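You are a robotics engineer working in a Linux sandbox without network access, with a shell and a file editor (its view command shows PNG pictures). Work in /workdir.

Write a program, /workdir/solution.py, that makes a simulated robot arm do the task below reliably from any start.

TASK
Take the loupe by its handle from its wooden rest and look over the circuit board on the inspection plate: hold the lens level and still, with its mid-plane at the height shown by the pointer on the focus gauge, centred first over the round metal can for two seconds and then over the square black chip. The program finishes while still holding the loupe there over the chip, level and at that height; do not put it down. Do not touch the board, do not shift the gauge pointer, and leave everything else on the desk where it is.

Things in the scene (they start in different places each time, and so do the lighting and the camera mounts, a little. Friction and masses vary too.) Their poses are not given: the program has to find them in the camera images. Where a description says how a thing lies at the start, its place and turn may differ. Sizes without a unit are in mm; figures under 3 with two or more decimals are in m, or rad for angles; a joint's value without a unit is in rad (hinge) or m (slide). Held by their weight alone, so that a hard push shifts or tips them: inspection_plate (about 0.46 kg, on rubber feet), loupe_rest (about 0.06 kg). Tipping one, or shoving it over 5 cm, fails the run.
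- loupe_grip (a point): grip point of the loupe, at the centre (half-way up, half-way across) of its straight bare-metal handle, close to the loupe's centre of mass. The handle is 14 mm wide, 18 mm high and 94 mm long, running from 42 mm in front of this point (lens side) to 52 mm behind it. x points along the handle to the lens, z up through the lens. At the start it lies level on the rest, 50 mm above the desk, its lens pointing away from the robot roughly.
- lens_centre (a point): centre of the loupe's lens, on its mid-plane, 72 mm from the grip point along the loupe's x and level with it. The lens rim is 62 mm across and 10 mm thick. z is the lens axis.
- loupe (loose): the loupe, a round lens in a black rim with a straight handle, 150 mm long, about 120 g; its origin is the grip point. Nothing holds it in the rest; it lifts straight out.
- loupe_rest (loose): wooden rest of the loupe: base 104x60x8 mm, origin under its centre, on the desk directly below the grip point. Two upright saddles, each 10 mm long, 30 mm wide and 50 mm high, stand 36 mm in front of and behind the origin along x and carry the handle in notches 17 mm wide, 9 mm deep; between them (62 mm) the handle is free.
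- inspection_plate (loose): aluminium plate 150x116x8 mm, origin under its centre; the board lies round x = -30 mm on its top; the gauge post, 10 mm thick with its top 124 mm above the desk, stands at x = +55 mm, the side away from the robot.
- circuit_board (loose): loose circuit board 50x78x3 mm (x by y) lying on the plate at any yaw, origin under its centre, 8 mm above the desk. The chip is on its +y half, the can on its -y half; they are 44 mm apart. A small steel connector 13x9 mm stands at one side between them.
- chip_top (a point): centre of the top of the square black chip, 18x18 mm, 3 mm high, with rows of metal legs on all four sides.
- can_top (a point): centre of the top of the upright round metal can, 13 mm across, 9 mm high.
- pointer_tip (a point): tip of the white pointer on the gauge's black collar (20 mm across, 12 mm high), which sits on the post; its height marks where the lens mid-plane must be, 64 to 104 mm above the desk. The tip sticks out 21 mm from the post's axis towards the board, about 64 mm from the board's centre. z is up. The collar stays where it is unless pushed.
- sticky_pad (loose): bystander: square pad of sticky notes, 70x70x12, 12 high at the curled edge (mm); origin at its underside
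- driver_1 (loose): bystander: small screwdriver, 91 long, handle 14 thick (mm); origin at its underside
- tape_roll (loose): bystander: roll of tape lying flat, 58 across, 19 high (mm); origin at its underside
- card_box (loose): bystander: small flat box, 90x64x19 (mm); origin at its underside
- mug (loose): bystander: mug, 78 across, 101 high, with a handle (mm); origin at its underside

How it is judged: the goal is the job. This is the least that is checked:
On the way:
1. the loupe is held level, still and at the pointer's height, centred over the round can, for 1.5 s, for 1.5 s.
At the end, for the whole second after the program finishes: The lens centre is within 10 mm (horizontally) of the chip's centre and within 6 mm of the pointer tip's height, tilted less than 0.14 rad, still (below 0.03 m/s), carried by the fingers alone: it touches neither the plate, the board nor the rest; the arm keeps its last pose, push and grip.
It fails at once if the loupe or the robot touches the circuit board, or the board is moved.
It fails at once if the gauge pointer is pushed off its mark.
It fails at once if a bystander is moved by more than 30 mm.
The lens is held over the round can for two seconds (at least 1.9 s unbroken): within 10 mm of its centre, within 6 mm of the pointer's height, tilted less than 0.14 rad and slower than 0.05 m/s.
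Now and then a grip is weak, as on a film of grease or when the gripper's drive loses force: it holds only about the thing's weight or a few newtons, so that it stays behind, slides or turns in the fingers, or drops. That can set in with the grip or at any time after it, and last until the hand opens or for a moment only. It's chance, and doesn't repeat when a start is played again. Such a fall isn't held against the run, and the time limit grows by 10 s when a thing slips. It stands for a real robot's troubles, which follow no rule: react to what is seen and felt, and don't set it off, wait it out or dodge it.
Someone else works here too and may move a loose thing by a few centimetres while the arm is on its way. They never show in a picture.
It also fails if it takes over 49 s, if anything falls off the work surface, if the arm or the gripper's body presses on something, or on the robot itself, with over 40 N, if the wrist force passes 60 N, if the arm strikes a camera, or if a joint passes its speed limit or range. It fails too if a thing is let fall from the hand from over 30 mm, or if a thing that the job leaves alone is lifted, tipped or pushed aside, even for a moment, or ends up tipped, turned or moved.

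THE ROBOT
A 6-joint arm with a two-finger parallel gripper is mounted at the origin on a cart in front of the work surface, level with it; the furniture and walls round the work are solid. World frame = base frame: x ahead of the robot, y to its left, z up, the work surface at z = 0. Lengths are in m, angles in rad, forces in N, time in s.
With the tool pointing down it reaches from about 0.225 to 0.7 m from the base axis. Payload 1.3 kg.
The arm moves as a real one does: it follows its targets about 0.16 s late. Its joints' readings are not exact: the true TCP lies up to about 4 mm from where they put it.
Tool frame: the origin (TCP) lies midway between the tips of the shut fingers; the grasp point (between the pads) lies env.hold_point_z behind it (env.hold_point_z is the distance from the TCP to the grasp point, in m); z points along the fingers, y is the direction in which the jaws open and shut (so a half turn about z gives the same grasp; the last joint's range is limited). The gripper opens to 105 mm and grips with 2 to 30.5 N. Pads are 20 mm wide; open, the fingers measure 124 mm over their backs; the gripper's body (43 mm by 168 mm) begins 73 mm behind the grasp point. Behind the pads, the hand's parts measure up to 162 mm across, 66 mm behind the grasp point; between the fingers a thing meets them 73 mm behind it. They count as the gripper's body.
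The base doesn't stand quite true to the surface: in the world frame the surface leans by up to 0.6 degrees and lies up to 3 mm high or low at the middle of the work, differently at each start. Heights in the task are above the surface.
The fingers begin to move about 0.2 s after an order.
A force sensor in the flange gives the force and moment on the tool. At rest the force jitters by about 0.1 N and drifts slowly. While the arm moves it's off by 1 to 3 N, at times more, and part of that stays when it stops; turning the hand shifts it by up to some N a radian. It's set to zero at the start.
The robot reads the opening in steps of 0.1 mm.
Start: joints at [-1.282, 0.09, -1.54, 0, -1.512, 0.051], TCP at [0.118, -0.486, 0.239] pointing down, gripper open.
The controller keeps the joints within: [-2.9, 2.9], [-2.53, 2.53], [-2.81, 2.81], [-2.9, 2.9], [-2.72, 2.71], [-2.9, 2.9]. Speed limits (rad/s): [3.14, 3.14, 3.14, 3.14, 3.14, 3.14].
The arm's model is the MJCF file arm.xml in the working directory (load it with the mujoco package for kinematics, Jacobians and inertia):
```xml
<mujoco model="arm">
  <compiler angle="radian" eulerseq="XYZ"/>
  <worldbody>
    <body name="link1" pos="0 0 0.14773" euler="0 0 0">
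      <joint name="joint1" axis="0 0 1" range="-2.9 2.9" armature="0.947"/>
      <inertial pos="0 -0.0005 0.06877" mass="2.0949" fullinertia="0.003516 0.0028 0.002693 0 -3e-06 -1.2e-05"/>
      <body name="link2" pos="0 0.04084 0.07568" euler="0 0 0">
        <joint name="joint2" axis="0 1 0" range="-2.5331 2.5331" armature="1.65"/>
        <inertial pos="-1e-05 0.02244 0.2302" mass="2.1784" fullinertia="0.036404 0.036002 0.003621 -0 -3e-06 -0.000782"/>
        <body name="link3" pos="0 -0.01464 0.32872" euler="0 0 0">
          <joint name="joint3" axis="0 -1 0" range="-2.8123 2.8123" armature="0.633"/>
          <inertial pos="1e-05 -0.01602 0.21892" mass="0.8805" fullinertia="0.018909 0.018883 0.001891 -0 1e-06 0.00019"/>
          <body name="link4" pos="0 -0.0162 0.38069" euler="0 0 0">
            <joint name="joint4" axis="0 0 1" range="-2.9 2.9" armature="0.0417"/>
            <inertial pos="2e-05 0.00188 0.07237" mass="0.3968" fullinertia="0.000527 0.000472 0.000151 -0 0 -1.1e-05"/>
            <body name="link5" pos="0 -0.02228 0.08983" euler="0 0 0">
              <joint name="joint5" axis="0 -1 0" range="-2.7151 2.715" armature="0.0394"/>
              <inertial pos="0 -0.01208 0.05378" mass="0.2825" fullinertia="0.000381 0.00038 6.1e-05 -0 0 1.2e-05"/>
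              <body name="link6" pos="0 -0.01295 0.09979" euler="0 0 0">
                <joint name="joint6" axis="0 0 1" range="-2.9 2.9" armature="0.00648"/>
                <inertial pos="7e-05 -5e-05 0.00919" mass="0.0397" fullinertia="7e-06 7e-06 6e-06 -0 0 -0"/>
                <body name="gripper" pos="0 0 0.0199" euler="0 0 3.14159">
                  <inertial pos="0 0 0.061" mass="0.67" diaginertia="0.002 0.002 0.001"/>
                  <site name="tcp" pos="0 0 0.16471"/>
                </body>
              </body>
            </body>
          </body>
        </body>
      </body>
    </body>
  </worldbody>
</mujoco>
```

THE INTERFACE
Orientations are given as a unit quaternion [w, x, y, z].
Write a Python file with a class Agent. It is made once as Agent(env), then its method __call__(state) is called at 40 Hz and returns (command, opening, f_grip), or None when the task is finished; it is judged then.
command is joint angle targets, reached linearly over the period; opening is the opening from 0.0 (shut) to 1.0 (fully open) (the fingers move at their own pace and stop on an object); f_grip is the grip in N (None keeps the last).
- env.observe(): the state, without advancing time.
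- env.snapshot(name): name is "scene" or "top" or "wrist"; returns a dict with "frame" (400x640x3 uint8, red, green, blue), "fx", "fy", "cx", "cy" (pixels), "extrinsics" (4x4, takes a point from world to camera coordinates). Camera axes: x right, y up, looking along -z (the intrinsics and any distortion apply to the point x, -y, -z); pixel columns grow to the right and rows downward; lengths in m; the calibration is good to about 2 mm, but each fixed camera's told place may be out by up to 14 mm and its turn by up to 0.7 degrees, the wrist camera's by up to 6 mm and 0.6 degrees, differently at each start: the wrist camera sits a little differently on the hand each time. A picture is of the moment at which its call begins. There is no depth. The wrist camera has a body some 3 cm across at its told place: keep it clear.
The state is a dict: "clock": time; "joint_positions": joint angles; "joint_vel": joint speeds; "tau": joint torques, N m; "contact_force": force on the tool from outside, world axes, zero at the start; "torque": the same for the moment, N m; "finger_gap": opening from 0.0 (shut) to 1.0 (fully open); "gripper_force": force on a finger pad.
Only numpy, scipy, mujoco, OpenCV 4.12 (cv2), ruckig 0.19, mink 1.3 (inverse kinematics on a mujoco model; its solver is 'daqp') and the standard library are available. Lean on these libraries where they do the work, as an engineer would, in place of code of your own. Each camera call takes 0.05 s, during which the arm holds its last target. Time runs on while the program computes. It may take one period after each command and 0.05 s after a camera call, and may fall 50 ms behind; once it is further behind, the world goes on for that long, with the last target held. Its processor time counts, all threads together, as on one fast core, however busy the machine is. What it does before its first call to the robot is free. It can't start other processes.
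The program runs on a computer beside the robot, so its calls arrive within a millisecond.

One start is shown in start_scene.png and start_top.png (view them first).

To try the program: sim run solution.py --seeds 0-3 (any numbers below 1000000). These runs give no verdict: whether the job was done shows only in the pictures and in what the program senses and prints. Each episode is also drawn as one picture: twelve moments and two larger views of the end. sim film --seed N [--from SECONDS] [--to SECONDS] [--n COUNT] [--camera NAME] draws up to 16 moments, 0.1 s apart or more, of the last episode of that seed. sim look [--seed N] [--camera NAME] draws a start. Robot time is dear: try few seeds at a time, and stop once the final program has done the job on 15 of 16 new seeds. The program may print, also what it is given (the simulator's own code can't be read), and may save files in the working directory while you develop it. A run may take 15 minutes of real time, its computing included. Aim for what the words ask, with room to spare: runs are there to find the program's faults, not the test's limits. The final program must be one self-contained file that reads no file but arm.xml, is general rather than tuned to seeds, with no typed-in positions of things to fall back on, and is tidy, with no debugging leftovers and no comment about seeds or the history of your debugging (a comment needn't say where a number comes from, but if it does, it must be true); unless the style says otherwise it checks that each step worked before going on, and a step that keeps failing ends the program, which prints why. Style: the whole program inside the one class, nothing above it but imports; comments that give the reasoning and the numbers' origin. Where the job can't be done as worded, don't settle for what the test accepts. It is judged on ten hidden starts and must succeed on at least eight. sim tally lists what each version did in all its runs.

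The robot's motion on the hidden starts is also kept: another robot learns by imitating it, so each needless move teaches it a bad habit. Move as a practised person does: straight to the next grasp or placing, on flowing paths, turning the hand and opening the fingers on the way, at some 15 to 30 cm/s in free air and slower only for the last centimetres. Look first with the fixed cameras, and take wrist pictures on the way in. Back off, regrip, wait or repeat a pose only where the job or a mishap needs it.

View /workdir/start_scene.png

View /workdir/start_top.png

```bash
cd /workdir; ls -la; sim --help; sim run --help; sim look --help; sim film --help; nproc; python -V
```

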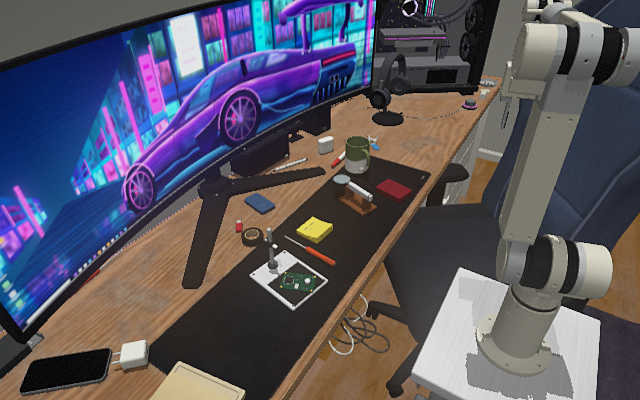

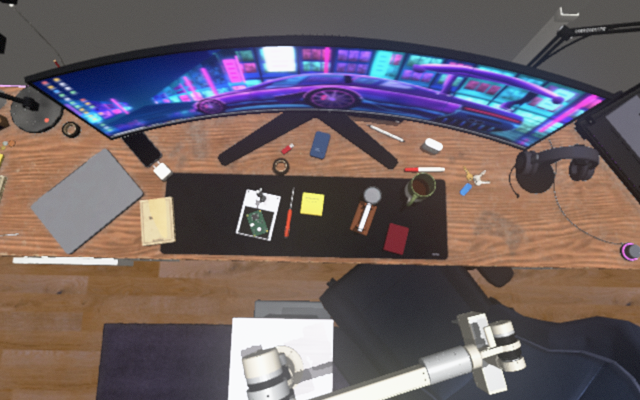

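```text
total 832
drwxr-xr-x  3 agent agent   4096 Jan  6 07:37 .
drwxr-xr-x 23 root  root    4096 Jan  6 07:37 ..
-rw-r--r--  1 agent agent   2062 Jan  1  1970 arm.xml
drwxr-xr-x  2 agent agent   4096 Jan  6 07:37 pics
-rw-r--r--  1 agent agent 448916 Jan  1  1970 start_scene.png
-rw-r--r--  1 agent agent 383108 Jan  1  1970 start_top.png
usage: sim [-h] {run,look,film,tally} ...

positional arguments:
  {run,look,film,tally}

options:
  -h, --help            show this help message and exit
usage: sim run [-h] [--seeds SEEDS] [--film] program

positional arguments:
  program

options:
  -h, --help     show this help message and exit
  --seeds SEEDS
  --film
usage: sim look [-h] [--seed SEED] [--camera CAMERA]

options:
  -h, --help       show this help message and exit
  --seed SEED
  --camera CAMERA
usage: sim film [-h] [--seed SEED] [--from START] [--to STOP] [--n N]
                [--camera CAMERA]

options:
  -h, --help       show this help message and exit
  --seed SEED
  --from START
  --to STOP
  --n N
  --camera CAMERA
4
Python 3.13.15
```

```bash
cd /workdir; mkdir -p dev data; cat > dev/probe0.py <<'E'
import numpy as np, pickle, time, os
class Agent:
    def __init__(s, env):
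        s.env=env
        print([a for a in dir(env) if not a.startswith('_')], env.hold_point_z)
        st=env.observe(); print(st)
        d={n:env.snapshot(n) for n in ('scene','top','wrist')}
        np.set_printoptions(precision=4,suppress=True)
        for n,v in d.items():
            print(n,{k:x for k,x in v.items() if k not in('frame','extrinsics')}); print(np.linalg.inv(v['extrinsics']))
        d['state']=st
        pickle.dump(d,open('data/p0_%d.pkl'%len(os.listdir('data')),'wb'))
    def __call__(s,st): return None
E
sim run dev/probe0.py --seeds 0-1; ls data pics; sim look --seed 2; sim look --seed 3 --camera top; sim tally
```

```text
seed 0: ran (1.45 s)
  peaks (forces smoothed over 0.04 s; joint_speed as a share of its limit): {'wrist_N': 0.02, 'joint_speed': 0.0}
  printed:
    ['Unreachable', 'hold_point_z', 'observe', 'snapshot'] 0.0115
    {'clock': 0.0, 'joint_positions': array([-1.28250905e+00,  9.09327363e-02, -1.54186161e+00,  1.21687636e-04,
           -1.51149921e+00,  5.04731825e-02]), 'joint_vel': array([ 0.00235051, -0.00095266, -0.00379853, -0.00149878, -0.00177826,
            0.00011443]), 'tau': array([ 2.81986839e-03, -1.16488104e+01,  8.24958836e+00, -3.63313292e-01,
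           -9.27547694e-03,  1.01758258e-02]), 'contact_force': array([0., 0., 0.]), 'torque': array([-5.05591664e-05, -7.11383624e-04,  4.30323352e-04]), 'gripper_force': 0.0, 'finger_gap': 1.00009518370455}
    scene {'fx': 396.7591616043474, 'fy': 396.7591616043474, 'cx': 318.3669523628193, 'cy': 199.81818198982484}
    [[-0.878   0.2773 -0.3902  0.0972]
     [-0.4782 -0.5455  0.6883  0.585 ]
     [-0.022   0.7909  0.6116  0.7145]
     [ 0.      0.      0.      1.    ]]
    top {'fx': 422.6605559400809, 'fy': 422.6605559400809, 'cx': 321.09067429810295, 'cy': 197.90913651692685}
    [[-0.0031  0.9821 -0.1882  0.2941]
     [-1.     -0.0038 -0.0031 -0.0968]
     [-0.0038  0.1882  0.9821  1.3815]
     [ 0.      0.      0.      1.    ]]
    wrist {'fx': 395.82722655843196, 'fy': 395.82722655843196, 'cx': 319.56246912786014, 'cy': 198.5212168180198}
    [[-0.9719  0.2271  0.0619  0.1489]
     [-0.2353 -0.9382 -0.2536 -0.5486]
     [ 0.0004 -0.261   0.9653  0.3823]
     [ 0.      0.      0.      1.    ]]
seed 1: ran (1.45 s)
  peaks (forces smoothed over 0.04 s; joint_speed as a share of its limit): {'wrist_N': 0.01, 'joint_speed': 0.0}
  printed:
    ['Unreachable', 'hold_point_z', 'observe', 'snapshot'] 0.0115
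    {'clock': 0.0, 'joint_positions': array([-1.28250346e+00,  9.09502640e-02, -1.54187935e+00,  1.04900173e-04,
           -1.51149376e+00,  5.05061427e-02]), 'joint_vel': array([-0.00075142,  0.00074035, -0.00270476, -0.00050518,  0.00480653,
            0.00338731]), 'tau': array([ 0.10149298, -9.19659661,  8.2563962 , -0.34677659,  0.01554807,
            0.02366714]), 'contact_force': array([0., 0., 0.]), 'torque': array([0.00824534, 0.00549658, 0.00310694]), 'gripper_force': 0.0, 'finger_gap': 1.00009518370455}
    scene {'fx': 396.7591616043474, 'fy': 396.7591616043474, 'cx': 318.3669523628193, 'cy': 199.81818198982484}
    [[-0.851   0.3212 -0.4155  0.1225]
     [-0.5252 -0.5198  0.6738  0.6101]
     [ 0.0005  0.7916  0.611   0.7057]
     [ 0.      0.      0.      1.    ]]
    top {'fx': 422.6605559400809, 'fy': 422.6605559400809, 'cx': 321.09067429810295, 'cy': 197.90913651692685}
    [[-0.0188  0.9875 -0.1568  0.2951]
     [-0.9998 -0.0187  0.002  -0.096 ]
     [-0.001   0.1568  0.9876  1.3697]
     [ 0.      0.      0.      1.    ]]
    wrist {'fx': 395.82722655843196, 'fy': 395.82722655843196, 'cx': 319.56246912786014, 'cy': 198.5212168180198}
    [[-0.9719  0.2271  0.0619  0.1489]
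     [-0.2353 -0.9382 -0.2536 -0.5486]
     [ 0.0005 -0.261   0.9653  0.3823]
     [ 0.      0.      0.      1.    ]]
2 run
data:
p0_0.pkl
p0_1.pkl

pics:
picture: /workdir/pics/look_1.png
picture: /workdir/pics/look_2.png
version 1, dev/probe0.py: 2 runs, on seeds 0-1; peak wrist force 0 N, highest fall 0 mm, largest shift of a thing to be left alone 0 mm
The program as it stands hasn't run.
```

```bash
cd /workdir; for s in 0 1 2 3 4 5 6 7; do sim look --seed $s --camera top; done; ls pics; python -c "
import cv2
print(cv2.imread('pics/look_1.png').shape, cv2.imread('pics/look_2.png').shape)"
```

View /workdir/pics/look_1.png

```text
picture: /workdir/pics/look_3.png
picture: /workdir/pics/look_4.png
picture: /workdir/pics/look_5.png
picture: /workdir/pics/look_6.png
picture: /workdir/pics/look_7.png
picture: /workdir/pics/look_8.png
picture: /workdir/pics/look_9.png
picture: /workdir/pics/look_10.png
look_1.png
look_10.png
look_2.png
look_3.png
look_4.png
look_5.png
look_6.png
look_7.png
look_8.png
look_9.png
(400, 640, 3) (400, 640, 3)
```

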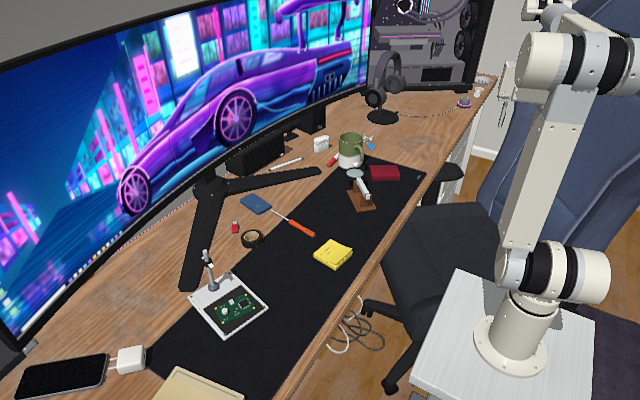

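```bash
cd /workdir; python -c "
import cv2,numpy as np
ims=[cv2.resize(cv2.imread(f'pics/look_{i}.png')[140:280,160:480],None,fx=2.6,fy=2.6,interpolation=cv2.INTER_CUBIC) for i in range(3,11)]
cv2.imwrite('dev/m.png',np.vstack([np.hstack(ims[i:i+2]) for i in range(0,8,2)]))
import pickle
d=pickle.load(open('data/p0_0.pkl','rb'))
cv2.imwrite('dev/m2.png',np.vstack([cv2.resize(d['scene']['frame'][120:330,200:450,::-1],(1280,1075),interpolation=cv2.INTER_CUBIC),np.hstack([d['wrist']['frame'][...,::-1],d['top']['frame'][...,::-1]])]))
"
```

View /workdir/dev/m.png

View /workdir/dev/m2.png

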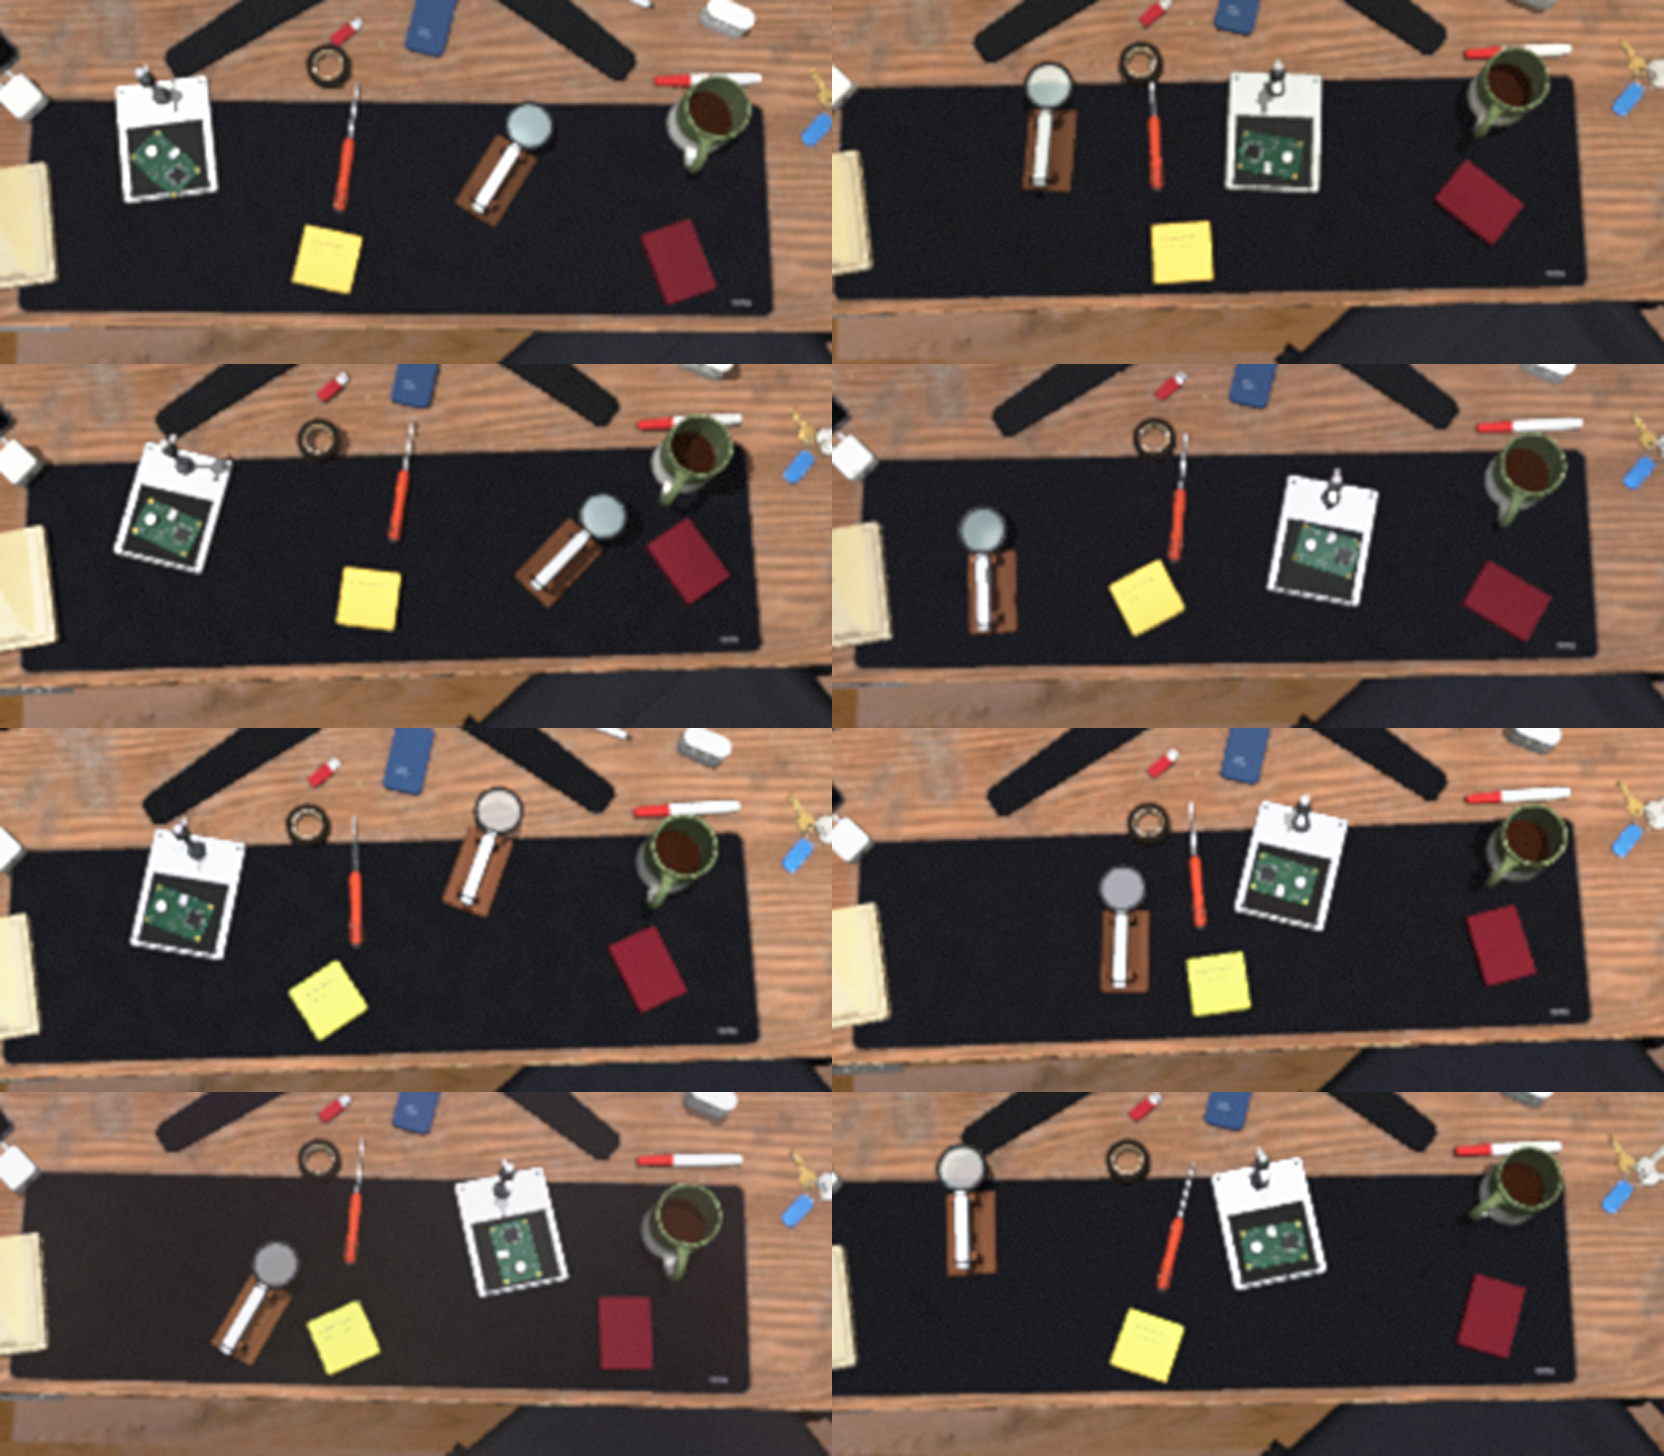

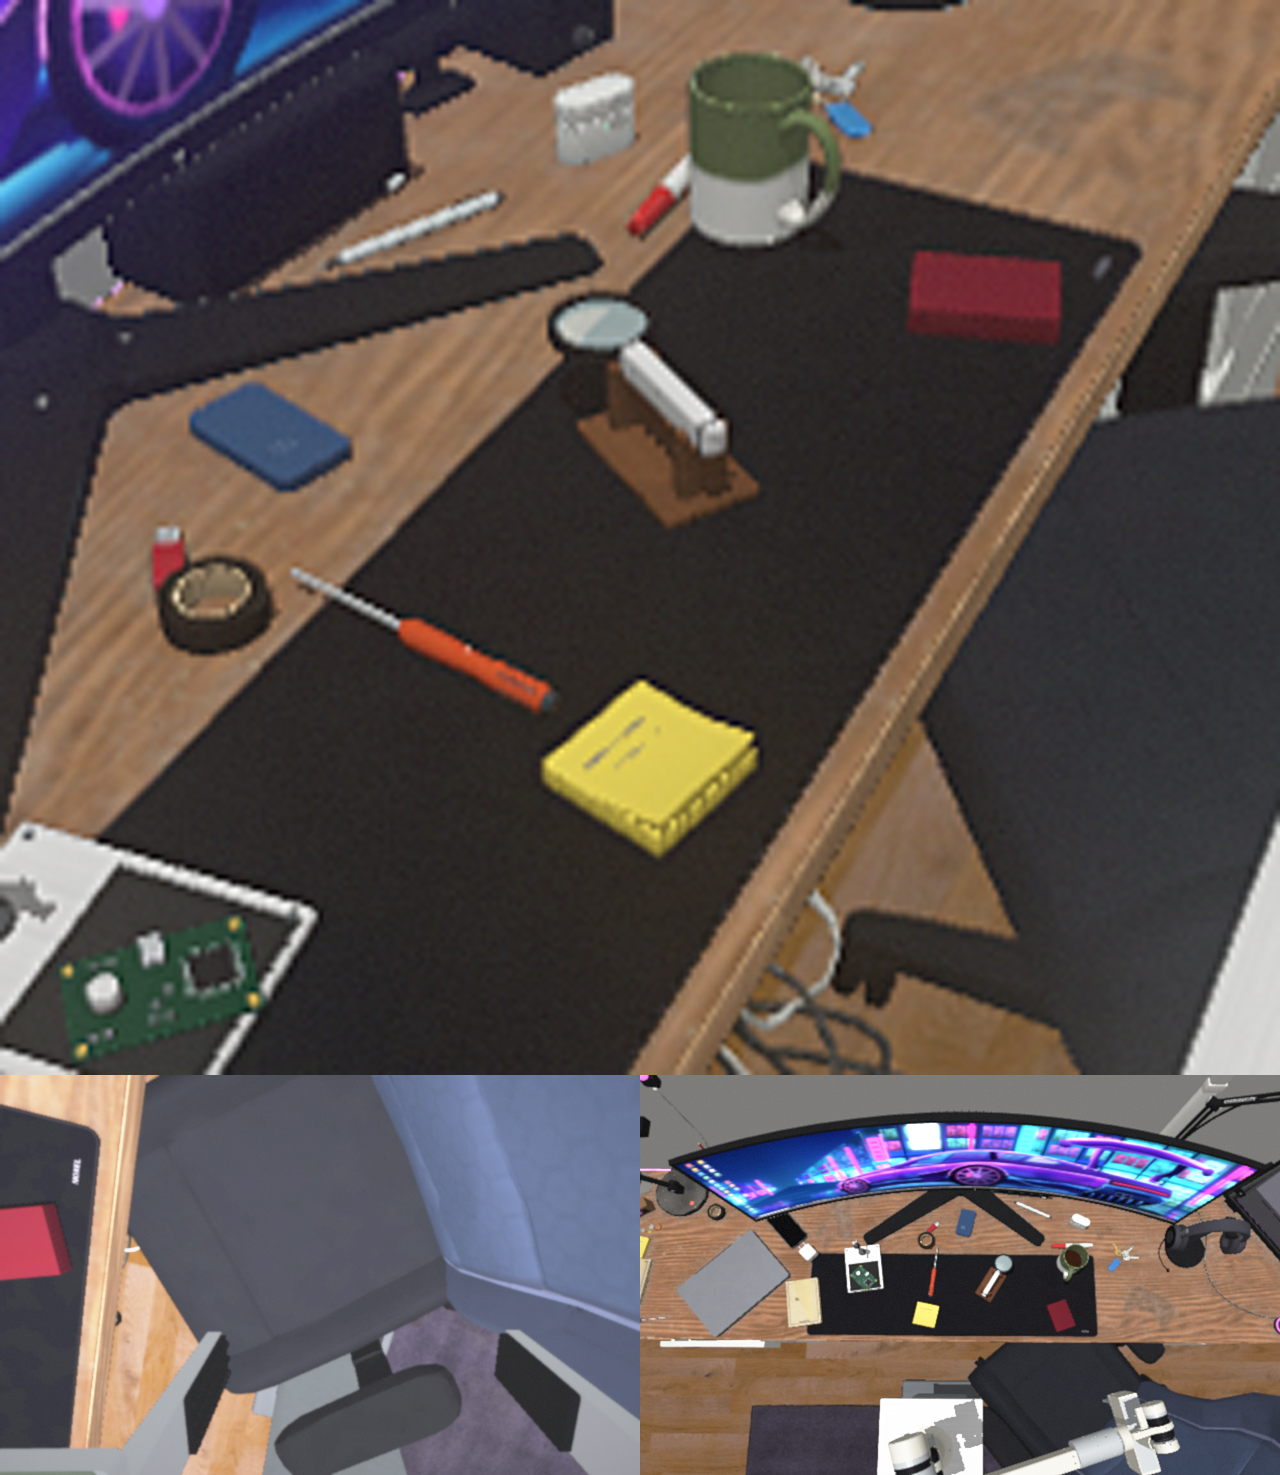

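```bash
cd /workdir; cat > dev/u.py <<'E'
import numpy as np, cv2, pickle
np.set_printoptions(precision=4,suppress=True,linewidth=160)
def proj(s,P):
    c=np.asarray(P)@s['extrinsics'][:3,:3].T+s['extrinsics'][:3,3]
    return np.stack([s['cx']+s['fx']*c[...,0]/-c[...,2], s['cy']+s['fy']*c[...,1]/c[...,2]],-1)
def ortho(s,z,x0,x1,y0,y1,r):
    X,Y=np.meshgrid(np.arange(x1,x0,-r),np.arange(y1,y0,-r),indexing='ij')
    uv=proj(s,np.stack([X,Y,X*0+z],-1)).astype(np.float32)
    return cv2.remap(s['frame'],uv,None,cv2.INTER_CUBIC)
def save(im,n='dev/m.png'): cv2.imwrite(n,np.ascontiguousarray(im[...,::-1]))
E
cat > dev/t.py <<'E'
from u import *
import mujoco
d=[pickle.load(open(f'data/p0_{i}.pkl','rb')) for i in (0,1)]
m=mujoco.MjModel.from_xml_path('arm.xml');D=mujoco.MjData(m);D.qpos[:]=d[0]['state']['joint_positions'];mujoco.mj_kinematics(m,D)
T=np.eye(4);T[:3,:3]=D.site_xmat[0].reshape(3,3);T[:3,3]=D.site_xpos[0];print(T);print(np.linalg.inv(d[0]['wrist']['extrinsics']@T))
save(np.vstack([ortho(d[0]['top'],0.011,.25,.75,-.5,.5,.001),ortho(d[0]['top'],0.059,.25,.75,-.5,.5,.001),ortho(d[1]['top'],0.011,.25,.75,-.5,.5,.001)]))
save(np.vstack([cv2.resize(x['wrist']['frame'][220:,100:],None,fx=3,fy=3,interpolation=cv2.INTER_CUBIC) for x in d]),'dev/m2.png')
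E
python dev/t.py
```

View /workdir/dev/m.png

View /workdir/dev/m2.png

```text
[[ 0.2356 -0.9719 -0.0007  0.1176]
 [-0.9719 -0.2356  0.0026 -0.4853]
 [-0.0027  0.     -1.      0.2372]
 [ 0.      0.      0.      1.    ]]
[[-0.0002  0.966   0.2584  0.0685]
 [ 1.      0.0003 -0.0004 -0.0155]
 [-0.0004  0.2584 -0.966  -0.1453]
 [ 0.      0.      0.      1.    ]]
```

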